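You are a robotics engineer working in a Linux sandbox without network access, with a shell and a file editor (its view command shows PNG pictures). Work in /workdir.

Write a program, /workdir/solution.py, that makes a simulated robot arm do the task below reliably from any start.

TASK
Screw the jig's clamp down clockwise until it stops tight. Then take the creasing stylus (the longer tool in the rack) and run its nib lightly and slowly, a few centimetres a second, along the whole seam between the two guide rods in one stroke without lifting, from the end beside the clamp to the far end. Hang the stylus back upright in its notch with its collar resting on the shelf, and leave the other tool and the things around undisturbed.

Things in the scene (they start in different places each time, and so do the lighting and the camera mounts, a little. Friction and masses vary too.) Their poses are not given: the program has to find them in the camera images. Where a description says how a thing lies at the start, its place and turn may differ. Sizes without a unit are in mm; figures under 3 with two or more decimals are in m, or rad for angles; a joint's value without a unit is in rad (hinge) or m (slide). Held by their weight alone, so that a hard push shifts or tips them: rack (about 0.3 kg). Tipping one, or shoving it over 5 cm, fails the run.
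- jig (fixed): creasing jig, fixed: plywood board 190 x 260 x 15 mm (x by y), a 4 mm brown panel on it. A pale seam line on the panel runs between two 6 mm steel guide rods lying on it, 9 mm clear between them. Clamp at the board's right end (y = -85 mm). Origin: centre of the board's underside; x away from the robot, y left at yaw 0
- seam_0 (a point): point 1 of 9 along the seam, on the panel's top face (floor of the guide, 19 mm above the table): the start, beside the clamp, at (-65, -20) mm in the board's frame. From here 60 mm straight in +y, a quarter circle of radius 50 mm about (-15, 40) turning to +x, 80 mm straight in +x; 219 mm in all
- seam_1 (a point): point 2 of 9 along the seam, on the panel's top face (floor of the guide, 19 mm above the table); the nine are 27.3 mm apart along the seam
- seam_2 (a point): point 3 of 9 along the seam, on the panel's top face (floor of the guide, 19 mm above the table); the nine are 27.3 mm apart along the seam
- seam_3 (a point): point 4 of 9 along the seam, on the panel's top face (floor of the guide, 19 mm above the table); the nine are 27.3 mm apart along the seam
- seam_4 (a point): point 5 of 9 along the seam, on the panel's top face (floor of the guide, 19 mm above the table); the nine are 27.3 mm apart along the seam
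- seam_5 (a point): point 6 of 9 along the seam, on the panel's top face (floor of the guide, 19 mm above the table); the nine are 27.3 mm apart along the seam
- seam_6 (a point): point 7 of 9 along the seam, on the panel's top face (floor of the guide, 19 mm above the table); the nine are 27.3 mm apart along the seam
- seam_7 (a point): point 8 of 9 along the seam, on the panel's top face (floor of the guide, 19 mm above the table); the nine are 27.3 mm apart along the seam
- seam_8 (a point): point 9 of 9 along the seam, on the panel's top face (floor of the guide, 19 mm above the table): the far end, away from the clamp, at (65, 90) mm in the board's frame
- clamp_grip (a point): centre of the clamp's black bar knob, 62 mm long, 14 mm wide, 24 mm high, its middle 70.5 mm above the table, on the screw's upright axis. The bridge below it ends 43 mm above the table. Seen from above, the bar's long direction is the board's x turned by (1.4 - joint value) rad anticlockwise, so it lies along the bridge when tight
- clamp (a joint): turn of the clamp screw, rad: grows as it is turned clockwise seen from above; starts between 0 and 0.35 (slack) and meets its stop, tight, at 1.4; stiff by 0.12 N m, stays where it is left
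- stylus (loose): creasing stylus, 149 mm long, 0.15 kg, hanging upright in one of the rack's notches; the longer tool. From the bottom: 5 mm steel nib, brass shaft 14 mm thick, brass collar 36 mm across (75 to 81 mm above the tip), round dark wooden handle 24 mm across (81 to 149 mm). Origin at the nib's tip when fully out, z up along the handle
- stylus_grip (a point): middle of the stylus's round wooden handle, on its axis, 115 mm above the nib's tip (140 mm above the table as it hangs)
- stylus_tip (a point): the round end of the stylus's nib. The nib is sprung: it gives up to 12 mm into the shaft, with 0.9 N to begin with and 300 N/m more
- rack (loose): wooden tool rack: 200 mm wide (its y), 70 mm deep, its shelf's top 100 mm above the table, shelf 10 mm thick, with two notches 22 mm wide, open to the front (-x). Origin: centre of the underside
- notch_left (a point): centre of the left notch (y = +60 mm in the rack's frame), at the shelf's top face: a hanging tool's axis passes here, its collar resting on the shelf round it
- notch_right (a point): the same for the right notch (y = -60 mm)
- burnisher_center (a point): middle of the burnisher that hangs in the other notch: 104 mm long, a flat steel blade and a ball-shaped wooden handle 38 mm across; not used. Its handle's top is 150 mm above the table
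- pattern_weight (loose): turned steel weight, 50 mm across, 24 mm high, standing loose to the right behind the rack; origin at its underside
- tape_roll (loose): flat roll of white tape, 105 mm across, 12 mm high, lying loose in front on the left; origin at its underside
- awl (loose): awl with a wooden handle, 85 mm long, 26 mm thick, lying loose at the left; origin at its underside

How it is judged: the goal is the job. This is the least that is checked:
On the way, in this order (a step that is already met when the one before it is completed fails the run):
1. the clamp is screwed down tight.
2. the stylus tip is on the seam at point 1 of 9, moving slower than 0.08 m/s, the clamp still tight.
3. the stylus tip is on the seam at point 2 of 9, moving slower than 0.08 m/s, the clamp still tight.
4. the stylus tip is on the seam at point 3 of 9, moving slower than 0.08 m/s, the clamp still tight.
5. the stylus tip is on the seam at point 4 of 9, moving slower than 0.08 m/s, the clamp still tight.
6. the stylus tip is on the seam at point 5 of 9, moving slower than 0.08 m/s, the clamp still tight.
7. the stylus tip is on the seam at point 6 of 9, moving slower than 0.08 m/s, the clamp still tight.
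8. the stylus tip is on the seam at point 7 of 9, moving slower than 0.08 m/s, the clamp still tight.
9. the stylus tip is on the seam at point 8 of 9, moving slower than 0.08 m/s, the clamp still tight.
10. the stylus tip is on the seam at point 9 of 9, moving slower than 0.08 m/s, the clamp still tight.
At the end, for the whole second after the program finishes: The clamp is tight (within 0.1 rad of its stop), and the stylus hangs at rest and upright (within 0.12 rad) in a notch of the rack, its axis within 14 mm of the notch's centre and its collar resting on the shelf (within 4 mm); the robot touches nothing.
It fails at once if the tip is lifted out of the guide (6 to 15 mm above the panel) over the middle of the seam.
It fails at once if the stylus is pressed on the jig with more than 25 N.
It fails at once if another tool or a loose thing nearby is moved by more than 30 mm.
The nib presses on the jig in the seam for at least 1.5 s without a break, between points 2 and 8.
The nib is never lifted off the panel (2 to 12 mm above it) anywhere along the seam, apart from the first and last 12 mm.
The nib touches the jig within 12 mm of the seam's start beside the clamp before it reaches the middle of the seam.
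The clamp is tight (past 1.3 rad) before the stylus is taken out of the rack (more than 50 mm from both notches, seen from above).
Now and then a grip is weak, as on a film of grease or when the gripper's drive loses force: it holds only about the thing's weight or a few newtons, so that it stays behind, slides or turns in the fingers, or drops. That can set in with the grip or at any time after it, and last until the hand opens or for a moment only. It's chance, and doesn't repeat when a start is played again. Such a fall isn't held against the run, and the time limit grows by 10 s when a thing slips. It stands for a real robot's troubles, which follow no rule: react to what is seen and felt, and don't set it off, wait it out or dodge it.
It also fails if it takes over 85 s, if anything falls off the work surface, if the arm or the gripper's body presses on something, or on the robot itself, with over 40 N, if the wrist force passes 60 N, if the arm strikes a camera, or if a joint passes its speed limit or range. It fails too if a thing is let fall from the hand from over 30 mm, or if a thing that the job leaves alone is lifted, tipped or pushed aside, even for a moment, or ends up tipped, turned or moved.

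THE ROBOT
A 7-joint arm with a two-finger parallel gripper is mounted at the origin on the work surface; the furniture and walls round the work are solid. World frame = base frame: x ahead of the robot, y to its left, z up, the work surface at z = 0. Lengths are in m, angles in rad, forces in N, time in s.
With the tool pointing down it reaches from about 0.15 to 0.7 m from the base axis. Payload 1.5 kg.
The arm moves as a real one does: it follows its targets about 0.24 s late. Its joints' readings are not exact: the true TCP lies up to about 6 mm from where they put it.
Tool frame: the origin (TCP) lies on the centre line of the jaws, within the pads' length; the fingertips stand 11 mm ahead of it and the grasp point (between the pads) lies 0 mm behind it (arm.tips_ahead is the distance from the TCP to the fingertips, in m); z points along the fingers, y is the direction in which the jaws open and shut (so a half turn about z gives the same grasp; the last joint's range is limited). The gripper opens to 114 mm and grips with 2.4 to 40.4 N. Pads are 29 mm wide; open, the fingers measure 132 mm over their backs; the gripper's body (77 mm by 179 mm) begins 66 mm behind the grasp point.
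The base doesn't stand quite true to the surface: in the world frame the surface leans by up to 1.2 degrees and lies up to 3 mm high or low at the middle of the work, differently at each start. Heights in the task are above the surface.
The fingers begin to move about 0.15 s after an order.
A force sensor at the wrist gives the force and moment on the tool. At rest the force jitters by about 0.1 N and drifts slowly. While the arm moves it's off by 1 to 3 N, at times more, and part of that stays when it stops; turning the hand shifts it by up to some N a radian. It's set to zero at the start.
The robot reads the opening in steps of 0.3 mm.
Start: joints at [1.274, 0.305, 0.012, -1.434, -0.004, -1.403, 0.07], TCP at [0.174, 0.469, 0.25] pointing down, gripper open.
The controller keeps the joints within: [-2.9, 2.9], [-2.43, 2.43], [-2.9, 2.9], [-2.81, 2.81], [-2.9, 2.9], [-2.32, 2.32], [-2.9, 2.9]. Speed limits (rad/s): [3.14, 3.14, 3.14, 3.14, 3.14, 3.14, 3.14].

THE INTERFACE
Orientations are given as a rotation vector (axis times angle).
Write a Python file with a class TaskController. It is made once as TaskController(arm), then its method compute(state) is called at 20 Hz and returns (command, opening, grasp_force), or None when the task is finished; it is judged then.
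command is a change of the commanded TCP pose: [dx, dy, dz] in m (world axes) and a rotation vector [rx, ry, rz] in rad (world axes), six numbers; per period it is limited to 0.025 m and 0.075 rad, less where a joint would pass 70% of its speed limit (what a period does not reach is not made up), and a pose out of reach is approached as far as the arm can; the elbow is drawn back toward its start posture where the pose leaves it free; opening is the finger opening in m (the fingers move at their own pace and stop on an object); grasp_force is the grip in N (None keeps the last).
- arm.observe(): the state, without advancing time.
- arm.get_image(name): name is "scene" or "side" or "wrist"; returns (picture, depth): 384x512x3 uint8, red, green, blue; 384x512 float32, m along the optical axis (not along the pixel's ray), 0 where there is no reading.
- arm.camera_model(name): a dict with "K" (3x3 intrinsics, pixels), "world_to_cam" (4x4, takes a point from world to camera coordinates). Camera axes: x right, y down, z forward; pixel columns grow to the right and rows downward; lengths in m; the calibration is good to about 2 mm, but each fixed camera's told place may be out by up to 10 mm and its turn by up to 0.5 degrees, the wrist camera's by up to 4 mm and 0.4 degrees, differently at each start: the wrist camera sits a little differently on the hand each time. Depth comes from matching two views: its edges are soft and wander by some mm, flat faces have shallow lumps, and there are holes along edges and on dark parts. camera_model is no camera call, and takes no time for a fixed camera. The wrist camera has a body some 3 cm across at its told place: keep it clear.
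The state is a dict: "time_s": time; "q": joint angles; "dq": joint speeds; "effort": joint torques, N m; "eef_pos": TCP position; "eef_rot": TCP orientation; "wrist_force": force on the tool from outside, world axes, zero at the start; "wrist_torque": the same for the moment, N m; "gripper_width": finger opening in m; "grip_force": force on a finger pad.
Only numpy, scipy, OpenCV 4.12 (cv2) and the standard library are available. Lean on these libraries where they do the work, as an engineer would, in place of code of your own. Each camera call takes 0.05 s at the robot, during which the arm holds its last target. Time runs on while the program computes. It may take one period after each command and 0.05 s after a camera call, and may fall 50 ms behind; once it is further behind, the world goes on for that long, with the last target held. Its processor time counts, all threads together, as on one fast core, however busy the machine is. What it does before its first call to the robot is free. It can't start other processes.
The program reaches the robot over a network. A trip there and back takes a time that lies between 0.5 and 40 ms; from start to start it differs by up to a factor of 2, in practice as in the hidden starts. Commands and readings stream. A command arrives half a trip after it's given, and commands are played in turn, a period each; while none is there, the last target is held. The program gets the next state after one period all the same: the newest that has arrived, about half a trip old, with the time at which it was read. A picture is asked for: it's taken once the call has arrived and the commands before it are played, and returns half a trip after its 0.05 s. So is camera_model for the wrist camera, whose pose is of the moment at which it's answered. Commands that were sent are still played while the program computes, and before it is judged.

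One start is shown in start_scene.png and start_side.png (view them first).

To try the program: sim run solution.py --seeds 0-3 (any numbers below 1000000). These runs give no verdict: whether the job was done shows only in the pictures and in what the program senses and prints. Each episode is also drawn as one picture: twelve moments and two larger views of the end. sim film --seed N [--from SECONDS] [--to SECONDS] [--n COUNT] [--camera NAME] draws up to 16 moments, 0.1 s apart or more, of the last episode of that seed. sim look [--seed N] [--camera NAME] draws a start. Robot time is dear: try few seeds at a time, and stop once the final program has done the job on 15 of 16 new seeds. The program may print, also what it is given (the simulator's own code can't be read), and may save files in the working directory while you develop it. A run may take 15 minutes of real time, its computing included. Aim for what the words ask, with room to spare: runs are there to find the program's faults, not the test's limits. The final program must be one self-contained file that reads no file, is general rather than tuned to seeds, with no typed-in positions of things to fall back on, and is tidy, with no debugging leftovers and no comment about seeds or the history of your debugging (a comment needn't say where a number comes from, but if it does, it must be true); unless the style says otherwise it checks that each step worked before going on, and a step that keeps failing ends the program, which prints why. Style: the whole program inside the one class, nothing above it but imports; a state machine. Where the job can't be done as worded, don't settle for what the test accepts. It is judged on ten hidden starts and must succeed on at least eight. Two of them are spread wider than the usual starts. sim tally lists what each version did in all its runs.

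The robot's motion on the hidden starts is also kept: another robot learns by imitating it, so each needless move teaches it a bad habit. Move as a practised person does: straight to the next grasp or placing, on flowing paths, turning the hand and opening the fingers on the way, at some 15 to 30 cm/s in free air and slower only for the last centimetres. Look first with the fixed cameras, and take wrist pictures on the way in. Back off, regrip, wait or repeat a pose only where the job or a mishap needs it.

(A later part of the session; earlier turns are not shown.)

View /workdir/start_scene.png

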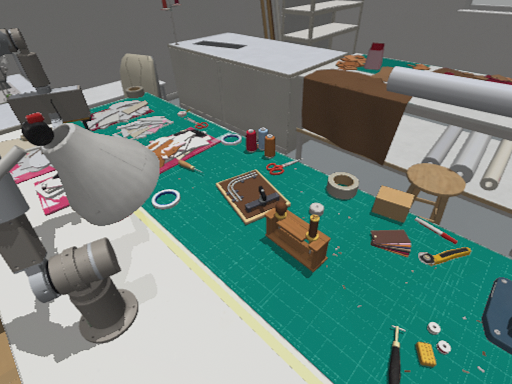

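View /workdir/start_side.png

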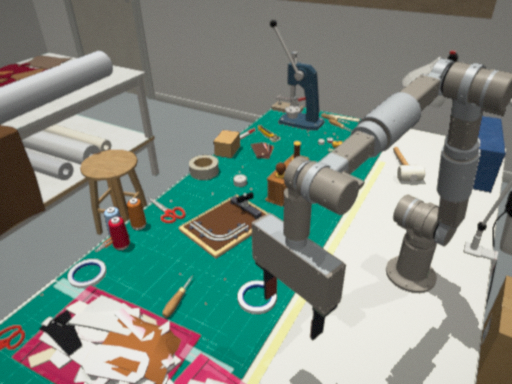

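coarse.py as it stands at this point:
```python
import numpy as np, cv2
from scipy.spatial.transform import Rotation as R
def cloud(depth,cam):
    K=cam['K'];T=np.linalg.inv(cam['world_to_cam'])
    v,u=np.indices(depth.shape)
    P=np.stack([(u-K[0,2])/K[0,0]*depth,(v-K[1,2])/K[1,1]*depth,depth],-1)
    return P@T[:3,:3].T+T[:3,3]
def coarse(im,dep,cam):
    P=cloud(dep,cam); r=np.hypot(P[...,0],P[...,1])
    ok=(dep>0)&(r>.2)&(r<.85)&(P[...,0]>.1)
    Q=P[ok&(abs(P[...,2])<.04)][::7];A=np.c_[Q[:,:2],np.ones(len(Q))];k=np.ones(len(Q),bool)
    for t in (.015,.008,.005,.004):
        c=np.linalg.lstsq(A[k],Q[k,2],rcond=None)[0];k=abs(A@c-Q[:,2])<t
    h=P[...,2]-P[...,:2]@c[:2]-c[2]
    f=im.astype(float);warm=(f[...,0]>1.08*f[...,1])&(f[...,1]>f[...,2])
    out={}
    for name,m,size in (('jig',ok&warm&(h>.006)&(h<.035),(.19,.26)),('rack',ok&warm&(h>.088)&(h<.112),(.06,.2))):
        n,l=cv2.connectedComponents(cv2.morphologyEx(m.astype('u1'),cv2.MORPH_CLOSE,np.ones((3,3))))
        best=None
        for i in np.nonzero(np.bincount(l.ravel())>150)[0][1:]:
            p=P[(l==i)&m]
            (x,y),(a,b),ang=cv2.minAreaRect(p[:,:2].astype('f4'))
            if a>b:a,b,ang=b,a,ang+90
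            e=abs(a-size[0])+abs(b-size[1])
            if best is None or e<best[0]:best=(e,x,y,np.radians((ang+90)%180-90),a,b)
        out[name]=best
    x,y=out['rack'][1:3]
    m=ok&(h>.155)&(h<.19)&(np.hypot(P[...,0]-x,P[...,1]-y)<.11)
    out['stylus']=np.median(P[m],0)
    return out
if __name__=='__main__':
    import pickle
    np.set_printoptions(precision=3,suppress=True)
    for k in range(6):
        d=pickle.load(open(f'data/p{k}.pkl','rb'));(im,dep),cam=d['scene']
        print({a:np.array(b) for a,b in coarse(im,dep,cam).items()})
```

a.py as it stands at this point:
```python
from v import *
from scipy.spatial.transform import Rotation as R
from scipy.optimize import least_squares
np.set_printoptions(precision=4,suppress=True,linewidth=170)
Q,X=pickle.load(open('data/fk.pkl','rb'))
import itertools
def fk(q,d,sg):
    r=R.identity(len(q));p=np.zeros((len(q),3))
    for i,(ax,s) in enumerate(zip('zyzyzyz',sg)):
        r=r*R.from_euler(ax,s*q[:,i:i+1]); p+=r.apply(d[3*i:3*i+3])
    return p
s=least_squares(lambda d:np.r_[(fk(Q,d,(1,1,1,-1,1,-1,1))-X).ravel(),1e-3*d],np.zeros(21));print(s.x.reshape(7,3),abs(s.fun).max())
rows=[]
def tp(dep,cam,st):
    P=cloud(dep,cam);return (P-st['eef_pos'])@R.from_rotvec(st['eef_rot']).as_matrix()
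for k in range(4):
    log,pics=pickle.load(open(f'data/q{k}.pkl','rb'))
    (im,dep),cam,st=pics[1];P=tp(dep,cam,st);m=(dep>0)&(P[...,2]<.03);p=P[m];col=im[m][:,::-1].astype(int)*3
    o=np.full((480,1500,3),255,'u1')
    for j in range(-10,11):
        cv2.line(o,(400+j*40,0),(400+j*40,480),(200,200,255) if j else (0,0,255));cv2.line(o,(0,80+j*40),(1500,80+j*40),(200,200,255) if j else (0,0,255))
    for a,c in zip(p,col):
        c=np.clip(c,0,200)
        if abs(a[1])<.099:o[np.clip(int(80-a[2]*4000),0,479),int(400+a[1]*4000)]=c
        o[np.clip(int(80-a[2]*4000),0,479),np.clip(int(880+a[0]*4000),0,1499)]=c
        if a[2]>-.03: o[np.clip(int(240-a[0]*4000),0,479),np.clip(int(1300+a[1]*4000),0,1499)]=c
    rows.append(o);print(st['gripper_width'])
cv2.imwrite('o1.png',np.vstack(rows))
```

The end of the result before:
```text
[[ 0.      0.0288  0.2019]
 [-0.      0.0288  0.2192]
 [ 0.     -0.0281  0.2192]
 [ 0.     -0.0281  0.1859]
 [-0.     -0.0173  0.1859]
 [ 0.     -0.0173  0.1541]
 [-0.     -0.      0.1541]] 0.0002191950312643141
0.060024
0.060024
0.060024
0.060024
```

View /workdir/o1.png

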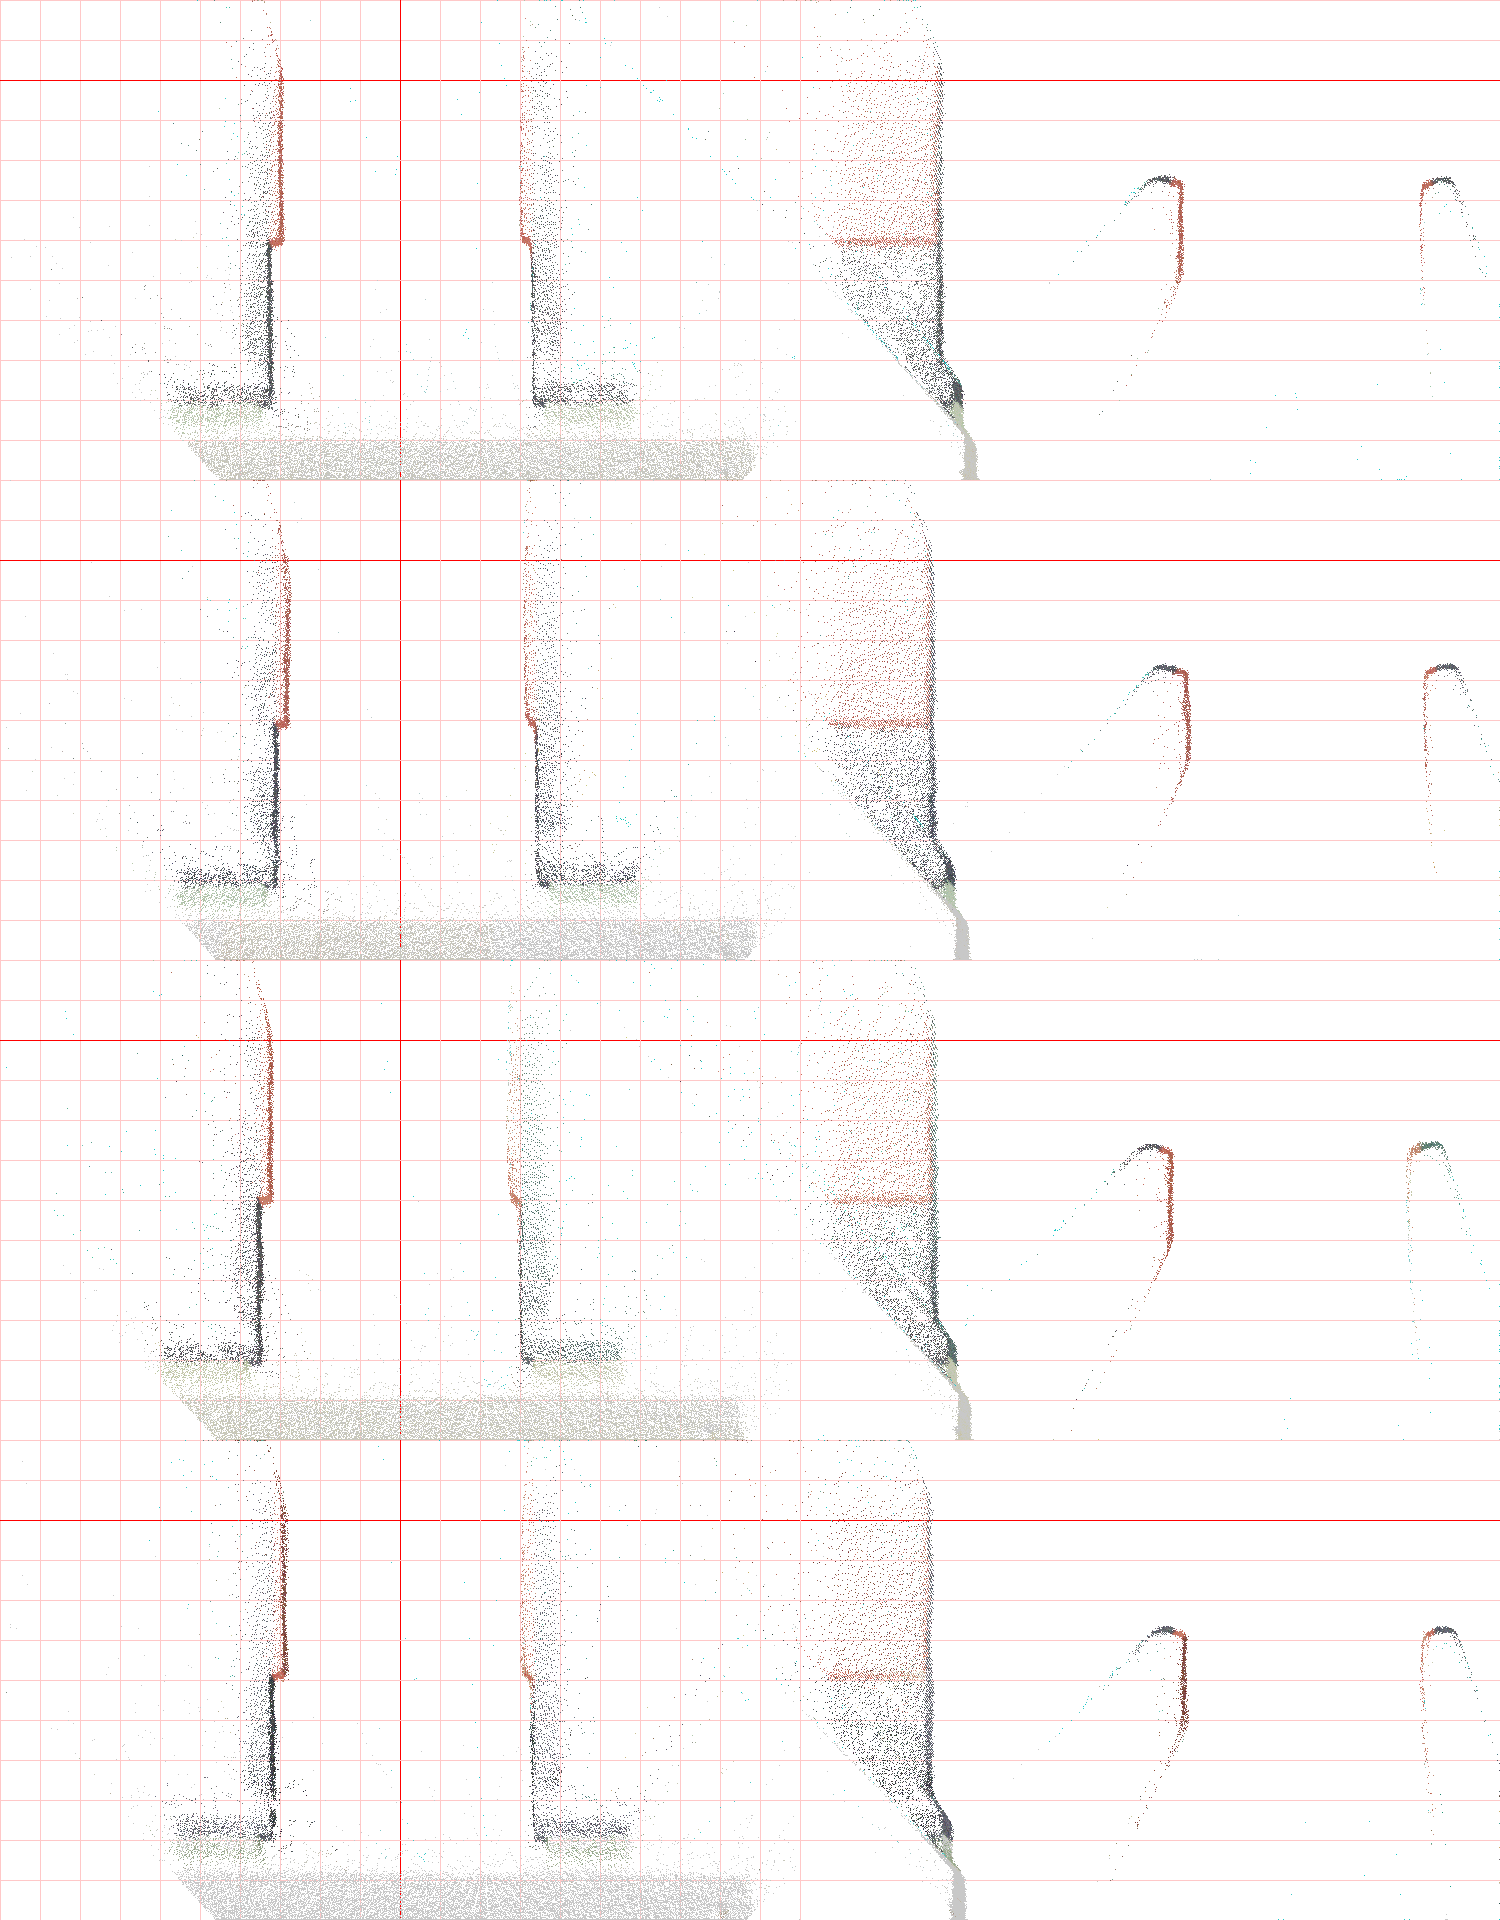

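```bash
cd /workdir; cat > solution.py <<'E'
from collections import deque
from types import SimpleNamespace

import cv2
import numpy as np
from scipy.optimize import least_squares, minimize
from scipy.spatial.transform import Rotation


class TaskController:
    """Tighten the jig's clamp, crease the seam with the stylus and hang the stylus back.

    A state machine: each state is a generator that yields one hand step per period and
    returns the name of the next state. Poses are 4x4 matrices in the world frame.
    """

    # The arm
    PERIOD = 0.05
    DELAY, LAG = 0.155, 0.108           # dead time and time constant of its response
    SCALE = np.array([1, 1, 1, 0.2, 0.2, 0.2])      # weighs a turn against a distance
    TRAVEL, ACCEL = 0.25, 0.6
    DOWN = np.diag([1.0, -1.0, -1.0, 1.0])
    PAD_HALF_WIDTH = 0.0145
    OPENING = 0.055

    # The jig, in the board's frame
    PANEL_TOP = 0.019
    SEAM_LENGTH = 0.06 + 0.025 * np.pi + 0.08
    KNOB = np.array([0.0, -0.085, 0.0705])

    # The stylus (heights above its tip) and the rack
    COLLAR, HANDLE, LENGTH = 0.075, 0.081, 0.149
    GRIP_HEIGHT = 0.105
    SHELF_TOP = 0.100
    CARRY_HEIGHT = 0.112                # of the tip: clears the shelf and the clamp

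    STROKE_SPEED = 0.03
    NIB_PRESS = 0.004
    MAX_TRIES = 3

    class Abort(Exception):
        """The job cannot go on; the message says why."""

    def __init__(self, arm):
        self.arm = arm
        self.state_name = "survey"
        self.running = None
        self.tries = {}
        self.now = None                 # newest reading of the robot
        self.target = None              # pose the hand is to take
        self.velocity = np.zeros(6)
        self.recent = deque(maxlen=20)  # (time, step) of the latest steps
        self.servo = np.ones(6)         # axes on which the following error is taken out
        self.opening, self.grip = self.OPENING, 25.0
        self.mount = None               # wrist camera in the hand's frame
        self.jig = self.rack = self.stylus = None
        self.notch = None               # the hanging stylus in the rack's frame
        self.held = None                # the stylus in the hand's frame
        self.bar_angle = None           # of the knob, anticlockwise from tight

    def compute(self, state):
        self.now = state
        if self.target is None:
            self.target = self._hand(state)
        while self.state_name != "done":
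            if self.running is None:
                self.running = getattr(self, "_state_" + self.state_name)()
            try:
                return self._command(next(self.running)), self.opening, self.grip
            except StopIteration as finished:
                self.state_name, self.running = finished.value, None
            except self.Abort as reason:
                print(f"Stopped in state {self.state_name}: {reason}")
                return None
        print("Done: clamp tight, seam creased, stylus hung back")
        return None

    def _retry(self, state_name, reason):
        self.tries[state_name] = self.tries.get(state_name, 0) + 1
        if self.tries[state_name] > self.MAX_TRIES:
            raise self.Abort(f"{reason}, again and again")
        print(f"{self.now['time_s']:.1f} s: {reason}; going to {state_name}")
        return state_name

    # ------------------------------------------------------------------ states

    def _state_survey(self):
        """Find the jig and the rack roughly, and calibrate the wrist camera."""
        found = self._survey(self._look("scene"))
        self._calibrate_wrist_camera()
        yield np.zeros(6)
        self.bar_angle = 1.4 - 0.35 / 2
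        return "grip_knob" if found else self._retry("survey", "jig or rack not seen")

    def _state_grip_knob(self):
        self.opening, self.grip = self.OPENING, 25.0
        yield from self._move(self._at_knob(0.09), passing=0.02, end_speed=0.08)
        if not self._see_jig(self._look(), rough=True):
            return self._retry("grip_knob", "jig not seen from the hand")
        yield from self._move(self._at_knob(0.03), 0.12, passing=0.005, end_speed=0.06)
        self._see_jig(self._look())
        yield from self._move(self._at_knob(0.0), 0.08)
        yield from self._settle(0.006)
        if (yield from self._close(0.014)):
            return "turn_knob"
        yield from self._let_go()
        return self._retry("grip_knob", "missed the knob")

    def _state_turn_knob(self):
        """Turn clockwise until the stop is felt, giving way to sideways forces."""
        self.servo[:] = 0
        rate, at_stop = 0.0, False
        while self.bar_angle > -0.3 and not at_stop:
            to_go = max(self.bar_angle - 0.01, 0.0)
            rate = min(rate + 0.15, 1.1, max(np.sqrt(4.0 * to_go), 0.12))
            self.bar_angle -= rate * self.PERIOD
            push = self.now["wrist_force"] - self.rest_force
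            give = 5e-5 * (push - np.clip(push, -2.0, 2.0))
            yield np.r_[give, -rate * self.PERIOD * self.jig[:3, 2]]
            at_stop = self.now["wrist_torque"][2] > 0.3 and self.bar_angle < 0.1
        self.bar_angle = 0.0
        yield from self._let_go()
        yield from self._move(self._at_knob(0.09), passing=0.02, end_speed=0.1)
        if not self._see_jig(self._look()) or abs(self.bar_angle) > 0.07:
            return self._retry("grip_knob", "the clamp is not tight")
        return "grip_stylus"

    def _state_grip_stylus(self):
        self.opening, self.grip = self.OPENING, 35.0
        yield from self._move(self._raised(self.target, 0.205), passing=0.03, end_speed=0.15)
        yield from self._move(self._at_handle(0.09), passing=0.012, end_speed=0.05)
        if not self._see_rack(self._look()):
            return self._retry("grip_stylus", "stylus not seen in the rack")
        yield from self._move(self._at_handle(0.06), 0.1, passing=0.005, end_speed=0.08)
        self._see_rack(self._look())
        yield from self._move(self._at_handle(0.0), 0.12)
        yield from self._settle(0.004)
        if (yield from self._close(0.024)):
            self.notch = np.linalg.inv(self.rack) @ self.stylus
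            self.held = np.linalg.inv(self._hand(self.now)) @ self.stylus
            self.held[1, 3] = 0
            return "lift_stylus"
        yield from self._let_go()
        return self._retry("grip_stylus", "missed the stylus")

    def _state_lift_stylus(self):
        yield from self._move(self._in_notch(self.CARRY_HEIGHT), 0.15)
        yield from self._settle(0.01)
        self._look()
        return "land_nib"

    def _state_land_nib(self):
        yield from self._carry(self._on_seam(0.0, self.CARRY_HEIGHT - self.PANEL_TOP))
        yield from self._move(self._on_seam(0.0, 0.025), 0.15, passing=0.003, end_speed=0.04)
        self._see_jig(self._look())
        yield from self._move(self._on_seam(0.0, 0.011), 0.04)
        yield from self._settle(0.003)
        self._see_jig(self._look())
        yield from self._move(self._on_seam(0.0, -self.NIB_PRESS), 0.015)
        yield from self._settle(0.001)
        return "stroke"

    def _state_stroke(self):
        along, speed, ticks = 0.0, 0.0, 0
        while along < self.SEAM_LENGTH:
            speed = min(speed + 0.006, self.STROKE_SPEED)
            along = min(along + speed * self.PERIOD, self.SEAM_LENGTH)
            yield self._gap(self._on_seam(along, -self.NIB_PRESS), self.target)
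            ticks += 1
            if ticks % 16 == 0:
                self._see_jig(self._look())
        yield from self._settle(0.001)
        yield from self._move(self._on_seam(along, 0.09), 0.15, passing=0.02, end_speed=0.15)
        return "hang_stylus"

    def _state_hang_stylus(self):
        yield from self._carry(self._in_notch(self.CARRY_HEIGHT))
        yield from self._move(self._in_notch(self.CARRY_HEIGHT))
        yield from self._settle(0.003)
        self._look()
        hanging = self.SHELF_TOP - self.COLLAR
        yield from self._move(self._in_notch(hanging), 0.06)
        yield from self._settle(0.001)
        yield from self._let_go()
        yield from self._move(self._at_handle(0.09), 0.2)
        yield from self._settle(0.01)
        self._see_rack(self._look())
        return "done"

    # ------------------------------------------------------------------ hand poses

    def _at_knob(self, above):
        return self.jig @ self._pose(self.KNOB + [0, 0, above], self.bar_angle) @ self.DOWN

    def _at_handle(self, above):
        return self.stylus @ self._pose([0, 0, self.GRIP_HEIGHT + above]) @ self.DOWN

    def _in_notch(self, tip_height):
        place = self._pose([*self.notch[:2, 3], tip_height])
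        return self.rack @ place @ np.linalg.inv(self.held)

    def _on_seam(self, along, above):
        """The jaws stay in line with the seam, so that drag cannot swing the stylus."""
        point, _ = self._seam(along)
        turn = self._seam(along + np.linspace(-0.015, 0.015, 15))[1].mean()
        place = self._pose([*point, self.PANEL_TOP + above], -turn)
        return self.jig @ place @ np.linalg.inv(self.held)

    @staticmethod
    def _seam(along):
        """Point of the seam in the board's frame, and the angle it has turned through."""
        turn = np.clip((along - 0.06) / 0.05, 0, np.pi / 2)
        x = -0.015 - 0.05 * np.cos(turn) + np.maximum(along - 0.06 - 0.025 * np.pi, 0)
        y = 0.04 + 0.05 * np.sin(turn) + np.minimum(along - 0.06, 0)
        return np.stack([x, y], -1), turn

    @staticmethod
    def _raised(pose, height):
        pose = pose.copy()
        pose[2, 3] = max(pose[2, 3], height)
        return pose

    # ------------------------------------------------------------------ motion

    def _command(self, step):
        """Advance the target by a step; add a correction for the arm's following error."""
        error, pending = self._following_error()
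        gain = 0.12 / (1 + (np.linalg.norm(pending * self.SCALE) / 0.025) ** 2)
        self.recent.append((self.now["time_s"], step))
        self.velocity = step * self.SCALE / self.PERIOD
        self.target = self._shifted(self.target, step)
        return step + gain * self.servo * np.clip(error, -0.02, 0.02)

    def _following_error(self):
        """What the hand lacks of its target: (not explained by its lag, explained by it)."""
        pending = np.zeros(6)
        for time, step in self.recent:
            pending += step * np.exp(-max(self.now["time_s"] - time - self.DELAY, 0) / self.LAG)
        return self._gap(self.target, self._hand(self.now)) - pending, pending

    def _move(self, goal, speed=TRAVEL, passing=0.0, end_speed=0.0):
        """Steer to a pose; with `passing`, hand over to the next move that far before it."""
        while True:
            gap = self._gap(goal, self.target) * self.SCALE
            distance = np.linalg.norm(gap)
            if distance <= max(passing, 1e-5):
                return
            pace = min(speed, np.sqrt(end_speed ** 2 + self.ACCEL * distance), distance / self.PERIOD)
            change = gap / distance * pace - self.velocity
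            change *= min(1, 1.5 * self.ACCEL * self.PERIOD / (np.linalg.norm(change) + 1e-9))
            yield (self.velocity + change) * self.PERIOD / self.SCALE

    def _carry(self, goal):
        """Carry the stylus across, swinging out in front of the other tool if it is in the way."""
        other = self._apply(self.rack, self.notch[:3, 3] * [1, -1, 1])[:2]
        start, end = (self.target @ self.held)[:2, 3], (goal @ self.held)[:2, 3]
        share = np.clip((other - start) @ (end - start) / (np.sum((end - start) ** 2) + 1e-9), 0, 1)
        aside = start + share * (end - start) - other
        if np.linalg.norm(aside) < 0.06:
            across = np.array([end[1] - start[1], start[0] - end[0]]) / np.linalg.norm(end - start)
            across *= np.sign(across @ aside if np.linalg.norm(aside) > 0.02 else -across @ other)
            via = self._shifted(self.target, share * self._gap(goal, self.target))
            via[:2, 3] += 0.07 * across - aside
            via[2, 3] = goal[2, 3]
            yield from self._move(via, passing=0.03, end_speed=self.TRAVEL)
        yield from self._move(goal, passing=0.02, end_speed=0.08)

    def _settle(self, within):
        """Let the lagging hand catch up with its target."""
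        for _ in range(20):
            if np.linalg.norm(self._gap(self.target, self._hand(self.now))[:3]) < within:
                return
            yield np.zeros(6)

    def _close(self, width):
        """Close the fingers; true if they stopped on something of this width."""
        self.rest_force = self.now["wrist_force"]
        self.opening = 0.0
        for _ in range(30):
            before = self.now["gripper_width"]
            yield np.zeros(6)
            if self.now["grip_force"] > 1.0:
                self.servo[:] = 0
            if before < width + 0.008 and before - self.now["gripper_width"] < 0.0005:
                break
        return abs(self.now["gripper_width"] - width) < 0.005

    def _let_go(self):
        self.opening = self.OPENING
        clear = min(self.now["gripper_width"] + 0.012, self.OPENING - 0.002)
        for _ in range(20):
            yield np.zeros(6)
            if self.now["gripper_width"] > clear:
                break
        self.servo[:] = 1

    # ------------------------------------------------------------------ vision

    def _look(self, camera="wrist"):
        """A picture with its camera's pose and the world point of every pixel."""
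        rgb, depth = self.arm.get_image(camera)
        before, self.now = self.now, self.arm.observe()
        elapsed = max(self.now["time_s"] - before["time_s"], self.PERIOD)
        hand = self._hand(self.now)
        hand = self._shifted(hand, self._gap(self._hand(before), hand) * self.PERIOD / elapsed)
        if camera == "wrist" and self.mount is not None:
            lens, pose = self.lens, hand @ self.mount
        else:
            model = self.arm.camera_model(camera)
            lens, pose = model["K"], np.linalg.inv(model["world_to_cam"])
        return self._view(rgb, depth, lens, pose, hand)

    def _view(self, rgb, depth, lens, pose, hand):
        rows, columns = np.indices(depth.shape, dtype=np.float32)
        rays = cv2.merge([columns * depth, rows * depth, depth])
        points = cv2.transform(rays, np.c_[pose[:3, :3] @ np.linalg.inv(lens), pose[:3, 3]])
        points[depth <= 0] = np.nan
        red, green, blue = cv2.split(rgb.astype(np.float32) + 2)
        return SimpleNamespace(red=red, green=green, blue=blue, depth=depth, points=points,
                               lens=lens, pose=pose, hand=hand)

    def _calibrate_wrist_camera(self):
        """Correct the camera's told place on the hand by where it sees the finger pads."""
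        self.mount = None
        view = self._look()
        mount = np.linalg.inv(self._hand(self.arm.observe())) @ view.pose
        x, y, z = self._local(view, view.pose @ np.linalg.inv(mount))
        half = self.now["gripper_width"] / 2
        pads = (z > -0.035) & (z < -0.005)
        faces = [y[pads & (abs(x) < 0.009) & (abs(y - side * half) < 0.007)] for side in (-1, 1)]
        if min(map(len, faces)) > 20:
            middle = np.mean([np.median(face) for face in faces])
            edges = x[pads & (abs(abs(y - middle) - half - 0.004) < 0.002) & (x > 0.005) & (x < 0.025)]
            mount[1, 3] -= middle
            if len(edges) > 20:
                mount[0, 3] -= np.median(edges) - self.PAD_HALF_WIDTH
        self.mount, self.lens = mount, view.lens

    def _table(self, view, near):
        """The frame `near`, laid flat on the mat's surface as this picture shows it."""
        mat = (view.green > 1.4 * view.red)[::4, ::4]
        points = view.points[::4, ::4][mat]
        points = points[(abs(points[:, 2]) < 0.04) & (np.linalg.norm(points - near[:3, 3], axis=1) < 0.45)]
        if len(points) < 200:
            return near
        terms = np.c_[points[:, :2], np.ones(len(points))]
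        flat = np.ones(len(points), bool)
        for _ in range(4):
            plane = np.linalg.lstsq(terms[flat], points[flat, 2], rcond=None)[0]
            miss = abs(terms @ plane - points[:, 2])
            flat = miss <= 3 * np.median(miss)
        frame = self._aligned(near, np.array([-plane[0], -plane[1], 1.0]))
        frame[2, 3] = plane @ [frame[0, 3], frame[1, 3], 1]
        return frame

    def _survey(self, view):
        """Rough poses of the jig, the rack and the stylus from a fixed camera."""
        table = self._table(view, self._pose([0.5, 0, 0]))
        x, y, z = self._local(view, table)
        reach = np.hypot(view.points[..., 0], view.points[..., 1])
        wood = (view.red > 1.08 * view.green) & (view.green > view.blue) & (reach > 0.2) & (reach < 0.85)
        jig = self._find_rectangle(wood & (z > 0.006) & (z < 0.035), x, y, (0.19, 0.26))
        rack = self._find_rectangle(wood & (abs(z - self.SHELF_TOP) < 0.012), x, y, (0.07, 0.2))
        if jig is None or rack is None:
            return False
        self.jig, self.rack = table @ jig, table @ rack
        x, y, z = self._local(view, self.rack)
        top = (abs(x) < 0.05) & (abs(y) < 0.1) & (z > 0.158) & (z < 0.19)
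        if top.sum() < 5:
            return False
        self.stylus = self.rack @ self._pose([np.median(x[top]), np.copysign(0.06, np.median(y[top])),
                                              self.SHELF_TOP - self.COLLAR])
        return True

    def _find_rectangle(self, mask, x, y, size):
        """Pose of the blob whose outline from above is nearest this size, its x facing away."""
        _, labels = cv2.connectedComponents(cv2.dilate(mask.astype(np.uint8), np.ones((2, 2))))
        best, pose = 0.08, None
        for label in np.flatnonzero(np.bincount(labels[mask], minlength=1) > 120):
            blob = mask & (labels == label)
            centre, sides, degrees = cv2.minAreaRect(np.c_[x[blob], y[blob]].astype(np.float32))
            misfit = np.abs(np.sort(sides) - size).sum()
            if misfit < best:
                degrees += 90 * (sides[0] > sides[1])
                best, pose = misfit, self._pose([*centre, 0], np.radians((degrees + 90) % 180 - 90))
        return pose

    def _see_jig(self, view, rough=False):
        """Refine the jig's pose on its two grey guide rods, and read the knob's angle."""
        jig = self._table(view, self.jig)
        steel = np.clip((view.blue / view.red - 0.6) / 0.3, 0, 1) * (view.green < 1.3 * view.red)
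        steel *= view.red > 40
        centre, turn = self._seam(np.arange(0.0, self.SEAM_LENGTH, 0.004))
        offsets = np.arange(-0.013, 0.0131, 0.001)
        profile = np.clip((0.003 - abs(abs(offsets) - 0.0075)) / 0.001, -1, 1) * (abs(offsets) > 0.0015)
        across = np.stack([np.cos(turn), -np.sin(turn)], -1)
        model = centre[:, None] + offsets[:, None] * across[:, None]
        model = np.dstack([model, np.full(model.shape[:2], self.PANEL_TOP + 0.003)])
        shown = self._shown(view, self._apply(jig, model)).all(axis=1)
        if min(np.sum(shown & (turn < 0.7)), np.sum(shown & (turn > 0.9))) < 4:
            return False
        model, weights = model[shown].reshape(-1, 3), np.tile(profile, shown.sum())
        jig, score = self._match(view, steel, jig, model, weights, 0.027 if rough else 0.0)
        self.score = score
        if score < 0.4:
            return False
        self.jig = jig
        x, y, z = self._local(view, jig @ self._pose(self.KNOB))
        bar = (x + 1j * y)[(abs(z - 0.012) < 0.004) & (abs(np.hypot(x, y) - 0.022) < 0.012)]
        if len(bar) > 40:
            angle = np.angle(np.sum((bar - bar.mean()) ** 2)) / 2
            self.bar_angle = (angle + 0.7) % np.pi - 0.7
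        return True

    def _see_rack(self, view):
        """Refine the poses of the rack and of the stylus hanging in it."""
        rack = self._table(view, self.rack)
        x, y, z = self._local(view, rack)
        shelf = (abs(z - self.SHELF_TOP) < 0.004) & (abs(x) < 0.08) & (abs(y) < 0.14) & (view.red > view.green)
        found = self._find_rectangle(shelf, x, y, (0.07, 0.2))
        if found is None:
            return False
        self.rack = rack @ found
        x, y, z = self._local(view, self.rack)
        top = (abs(x) < 0.04) & (abs(y) < 0.09) & (abs(z - 0.174) < 0.004) & (view.red > view.green)
        if top.sum() < 100:
            return False
        stylus = self.rack @ self._pose([np.median(x[top]), np.median(y[top]), self.SHELF_TOP - self.COLLAR])
        self.stylus = stylus
        return True

    def _match(self, view, feature, frame, model, weights, search):
        """Slide and turn a frame until its weighted model points best fit a feature picture."""
        feature = cv2.GaussianBlur(feature.astype(np.float32), (0, 0), 0.8)

        def moved(shift):
            return frame @ self._pose([shift[0], shift[1], 0], 10 * shift[2])

        def cost(shift):
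            return -self._sample(view, feature, self._apply(moved(shift), model)) @ weights

        start = np.zeros(3)
        if search:
            steps = np.arange(-search, search + 1e-6, 0.003)
            grid = np.stack(np.meshgrid(steps, steps, [0.0]), -1).reshape(-1, 3)
            best = -np.inf
            for turn in np.arange(-0.009, 0.0091, 0.003):
                points = self._apply(moved([0, 0, turn]), model[::4]) + (grid @ frame[:3, :3].T)[:, None]
                scores = self._sample(view, feature, points) @ weights[::4]
                if scores.max() > best:
                    best, start = scores.max(), grid[scores.argmax()] + [0, 0, turn]
        simplex = start + np.vstack([np.zeros(3), 0.0015 * np.eye(3)])
        fit = minimize(cost, start, method="Nelder-Mead",
                       options={"initial_simplex": simplex, "xatol": 5e-5, "fatol": np.inf})
        return moved(fit.x), -fit.fun / weights[weights > 0].sum()

    def _sample(self, view, picture, points, outside=0.0):
        """The picture's values where these world points appear in it."""
        pixels = self._apply(np.linalg.inv(view.pose), points) @ view.lens.T
        pixels = (pixels[..., :2] / pixels[..., 2:]).astype(np.float32)
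        values = cv2.remap(picture, pixels.reshape(-1, pixels.shape[-2], 2), None, cv2.INTER_LINEAR,
                           borderValue=outside)
        return values.reshape(points.shape[:-1])

    def _shown(self, view, points):
        """Which world points are in the picture with nothing standing in front of them."""
        nearest = cv2.erode(np.where(view.depth > 0, view.depth, np.float32(9)), np.ones((7, 7)))
        depth = self._apply(np.linalg.inv(view.pose), points)[..., 2]
        seen = self._sample(view, nearest, points)
        return (seen > depth - 0.02) & (seen < 2)

    @staticmethod
    def _local(view, frame):
        """The x, y and z of every pixel in a frame."""
        return cv2.split(cv2.transform(view.points, np.linalg.inv(frame)[:3]))

    # ------------------------------------------------------------------ geometry

    @staticmethod
    def _pose(position, yaw=0.0):
        cos, sin = np.cos(yaw), np.sin(yaw)
        x, y, z = position
        return np.array([[cos, -sin, 0, x], [sin, cos, 0, y], [0, 0, 1, z], [0, 0, 0, 1]], float)

    @staticmethod
    def _apply(pose, points):
        return points @ pose[:3, :3].T + pose[:3, 3]

    @staticmethod
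    def _gap(goal, pose):
        """The step (shift, rotation vector) that takes a pose to the goal."""
        turn = Rotation.from_matrix(goal[:3, :3] @ pose[:3, :3].T).as_rotvec()
        return np.r_[goal[:3, 3] - pose[:3, 3], turn]

    @staticmethod
    def _shifted(pose, step):
        pose = pose.copy()
        pose[:3, :3] = Rotation.from_rotvec(step[3:]).as_matrix() @ pose[:3, :3]
        pose[:3, 3] += step[:3]
        return pose

    def _aligned(self, pose, axis):
        """The pose, tilted the shortest way so that its z lies along the axis."""
        turn = Rotation.align_vectors([axis], [pose[:3, 2]])[0].as_rotvec()
        return self._shifted(pose, np.r_[0, 0, 0, turn])

    def _hand(self, state):
        return self._shifted(np.eye(4), np.r_[state["eef_pos"], state["eef_rot"]])
E
sed -i 's/        yield from self._move(self._in_notch(self.CARRY_HEIGHT), 0.15)/        self.servo[:] = 1\n&/' solution.py
cat > wrap.py <<'E'

import pickle as _pk, time as _tm
_Base = TaskController
class TaskController(_Base):
    def __init__(s, arm):
        super().__init__(arm); s.L=[]; s.V=[]; s.last=None; s.name=None
    def _view(s, rgb, depth, lens, pose, hand):
        s.V.append(dict(t=s.now['time_s'],state=s.state_name,args=(rgb,depth,lens,pose,hand),st=s.now,
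            pre={k:getattr(s,k,None) for k in ('jig','rack','stylus','held','notch','bar_angle','mount')}))
        return super()._view(rgb, depth, lens, pose, hand)
    def compute(s, st):
        if s.name is None: s.name='%08d'%(abs(st['effort'][1]*1e9)%1e8); print('LOG',s.name)
        t=_tm.process_time()
        try: r=super().compute(st)
        except Exception:
            import traceback; print(traceback.format_exc()); r=None
        if s.state_name!=s.last: print('%s@%.1f'%(s.state_name,st['time_s']),end=' '); s.last=s.state_name
        s.L.append(dict(st=st,state=s.state_name,target=s.target,cmd=r,cpu=_tm.process_time()-t,jig=s.jig,held=s.held,rack=s.rack))
        if r is None: _pk.dump((s.L,s.V),open('/workdir/data/%s.pkl'%s.name,'wb'))
        return r
E
cat > run.sh <<'E'
#!/bin/bash
# usage: run.sh seeds [extra wrapper]
cd /workdir; cat solution.py wrap.py $2 > dev.py
sim run dev.py --seeds $1 > last.txt
awk '/^seed [0-9]+:/{s=$2; sub(":","",s)} /LOG/{system("mv data/"$2".pkl data/s"s".pkl")}' last.txt
grep -v -e LOG -e 'printed:' -e 'drawn,' last.txt | sed 's/(forces smoothed.*limit)//'
E
chmod +x run.sh
cat > a.py <<'E'
import pickle,numpy as np,time
from solution import TaskController as C
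np.set_printoptions(precision=4,suppress=True,linewidth=170)
yaw=lambda T:np.arctan2(T[1,0],T[0,0])
class Arm:
    def observe(s):return s.st
    def get_image(s,n):return s.d[n][0]
    def camera_model(s,n):return s.d[n][1]
for k in range(6):
    a=Arm();a.d=pickle.load(open(f'data/p{k}.pkl','rb'));a.st=a.d['st'];c=C(a);c.now=a.st
    t=time.time();print(c._survey(c._look('scene')),time.time()-t,end=' ');c._calibrate_wrist_camera();print(c.jig[:3,3],c.stylus[:3,3],c.mount[:3,3])
for k in range(4):
    log,pics=pickle.load(open(f'data/q{k}.pkl','rb'))
    a=Arm();c=C(a);a.st=c.now=pics[0][2];a.d={'scene':pics[0][:2]};c._survey(c._look('scene'))
    print(k,c.jig[:3,3],yaw(c.jig),c.rack[:3,3],yaw(c.rack),c.stylus[:3,3])
    for i in range(1,8):
        a.st=c.now=pics[i][2];a.d={'wrist':pics[i][:2]}
        if i<3:c._calibrate_wrist_camera();print(c.mount[:3,3])
        t=time.time();v=c._look()
        if i<4: print(c._see_jig(v,i==1),c.jig[:3,3],round(yaw(c.jig),4),c.score,c.bar_angle,time.time()-t)
        else: print(c._see_rack(v),c.rack[:3,3],round(yaw(c.rack),4),c.stylus[:3,3],(np.linalg.inv(c.rack)@c.stylus)[:3,3],time.time()-t)
E
python a.py
```

```text
True 0.034250736236572266 [0.5171 0.0761 0.0041] [ 0.5201 -0.2624  0.0212] [ 0.0857  0.0203 -0.1545]
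True 0.017224550247192383 [0.5937 0.1187 0.0049] [ 0.394  -0.1889  0.0308] [ 0.0847  0.0237 -0.1545]
True 0.01490926742553711 [0.5246 0.0569 0.0078] [ 0.4324 -0.2904  0.0269] [ 0.0851  0.0197 -0.1545]
True 0.01584649085998535 [ 0.4873  0.1248 -0.0086] [ 0.553  -0.441   0.0165] [ 0.0831  0.0209 -0.1545]
True 0.01636791229248047 [0.5768 0.0195 0.0039] [ 0.6212 -0.2383  0.0291] [ 0.0824  0.0211 -0.1543]
True 0.015516042709350586 [ 0.5441  0.1933 -0.0033] [ 0.4479 -0.389   0.0133] [ 0.0806  0.0201 -0.1545]
0 [ 0.4873  0.1248 -0.0086] 0.05428103278927668 [ 0.5762 -0.3847 -0.0078] -0.2482879914994911 [ 0.553  -0.441   0.0165]
[ 0.0831  0.0209 -0.1545]
True [ 0.4872  0.1146 -0.0027] 0.0416 0.6956225331717489 1.1326454 0.08297157287597656
[ 0.0831  0.021  -0.1545]
True [ 0.4873  0.115  -0.0024] 0.046 0.7145692657703209 1.1893933 0.0162813663482666
True [ 0.4881  0.1156 -0.0013] 0.0412 0.5992205516410709 1.1863444 0.017812728881835938
True [ 0.5697 -0.3928 -0.0043] -0.2775 [ 0.553  -0.4505  0.0201] [ 0.     -0.0598  0.025 ] 0.010804414749145508
True [ 0.5687 -0.3934 -0.0038] -0.2873 [ 0.5531 -0.4518  0.0206] [ 0.0019 -0.0602  0.025 ] 0.011211156845092773
True [ 0.5685 -0.3936 -0.0041] -0.2754 [ 0.5508 -0.4518  0.0203] [-0.0009 -0.0606  0.025 ] 0.010843038558959961
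True [ 0.5675 -0.3953 -0.0042] -0.2726 [ 0.5497 -0.4504  0.0205] [-0.002  -0.0577  0.025 ] 0.009788990020751953
1 [0.5246 0.0569 0.0078] -0.3012695977798373 [ 0.4389 -0.2299  0.0029] 0.008685324850687815 [ 0.4324 -0.2904  0.0269]
[ 0.0848  0.0196 -0.1546]
True [0.5249 0.0565 0.0054] -0.2956 0.6757261938169465 1.2079113 0.07605671882629395
[ 0.0849  0.0196 -0.1545]
True [0.5253 0.0557 0.0051] -0.2949 0.7086297103175165 1.2242625 0.015589714050292969
True [0.527  0.0562 0.0066] -0.3027 0.5520565863355615 1.24946 0.015214681625366211
True [ 0.4358 -0.2345  0.0031] 0.0064 [ 0.4375 -0.2953  0.0272] [ 0.0011 -0.0605  0.025 ] 0.010039806365966797
True [ 0.4359 -0.2349  0.0028] 0.0078 [ 0.4375 -0.2959  0.0269] [ 0.001  -0.0607  0.025 ] 0.010489940643310547
True [ 0.4353 -0.235   0.0027] 0.0069 [ 0.4358 -0.2956  0.0268] [ 0.     -0.0602  0.025 ] 0.010548114776611328
True [ 0.4338 -0.2365  0.0022] 0.002 [ 0.4334 -0.2954  0.0268] [-0.0008 -0.0588  0.025 ] 0.00958251953125
2 [0.5937 0.1187 0.0049] 0.17692315593055866 [ 0.395  -0.2491  0.0055] -0.08393454977080024 [ 0.394  -0.1889  0.0308]
[ 0.0845  0.0238 -0.1545]
True [ 0.5985  0.1175 -0.0008] 0.1618 0.7163362197174986 1.2145207 0.08222317695617676
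[ 0.0845  0.0238 -0.1545]
True [ 0.5974  0.1178 -0.0012] 0.1537 0.7571198695564397 1.2290244 0.016054868698120117
True [ 0.5983  0.1182 -0.0001] 0.1567 0.6632705324329445 1.2301354 0.015170097351074219
True [ 0.3885 -0.2547  0.0041] -0.0973 [ 0.396  -0.1949  0.0288] [0.0011 0.0601 0.025 ] 0.009712457656860352
True [ 0.3894 -0.2545  0.0038] -0.0855 [ 0.3961 -0.1953  0.0285] [0.0011 0.0595 0.025 ] 0.010009288787841797
True [ 0.388  -0.255   0.0037] -0.0898 [ 0.3942 -0.1952  0.0285] [0.0003 0.06   0.025 ] 0.008858203887939453
True [ 0.3876 -0.2543  0.004 ] -0.0922 [ 0.393  -0.1934  0.0286] [-0.0007  0.061   0.025 ] 0.00860905647277832
3 [0.5171 0.0761 0.0041] -0.24915146477739314 [ 0.5477 -0.2076 -0.0024] -0.2974634288520869 [ 0.5201 -0.2624  0.0212]
[ 0.0856  0.0203 -0.1545]
True [0.5258 0.0638 0.0007] -0.2571 0.704395661782474 1.1416175 0.08374428749084473
[ 0.0856  0.0203 -0.1545]
True [0.5255 0.065  0.0003] -0.2489 0.7499368740169714 1.1396279 0.015651226043701172
True [0.5258 0.0648 0.0012] -0.2602 0.6100354783725935 1.1797554 0.01914834976196289
True [ 0.5514 -0.2199 -0.003 ] -0.3278 [ 0.5317 -0.2775  0.0215] [-0.0001 -0.0606  0.025 ] 0.010514497756958008
True [ 0.5505 -0.221  -0.0034] -0.3274 [ 0.5311 -0.2789  0.0212] [ 0.0003 -0.0609  0.025 ] 0.010591983795166016
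True [ 0.5496 -0.2205 -0.0032] -0.3243 [ 0.529  -0.2785  0.0213] [-0.001  -0.0614  0.025 ] 0.009523153305053711
True [ 0.546  -0.2307 -0.0026] -0.3298 [ 0.529  -0.2762  0.0219] [-0.0013 -0.0483  0.025 ] 0.009768962860107422
```

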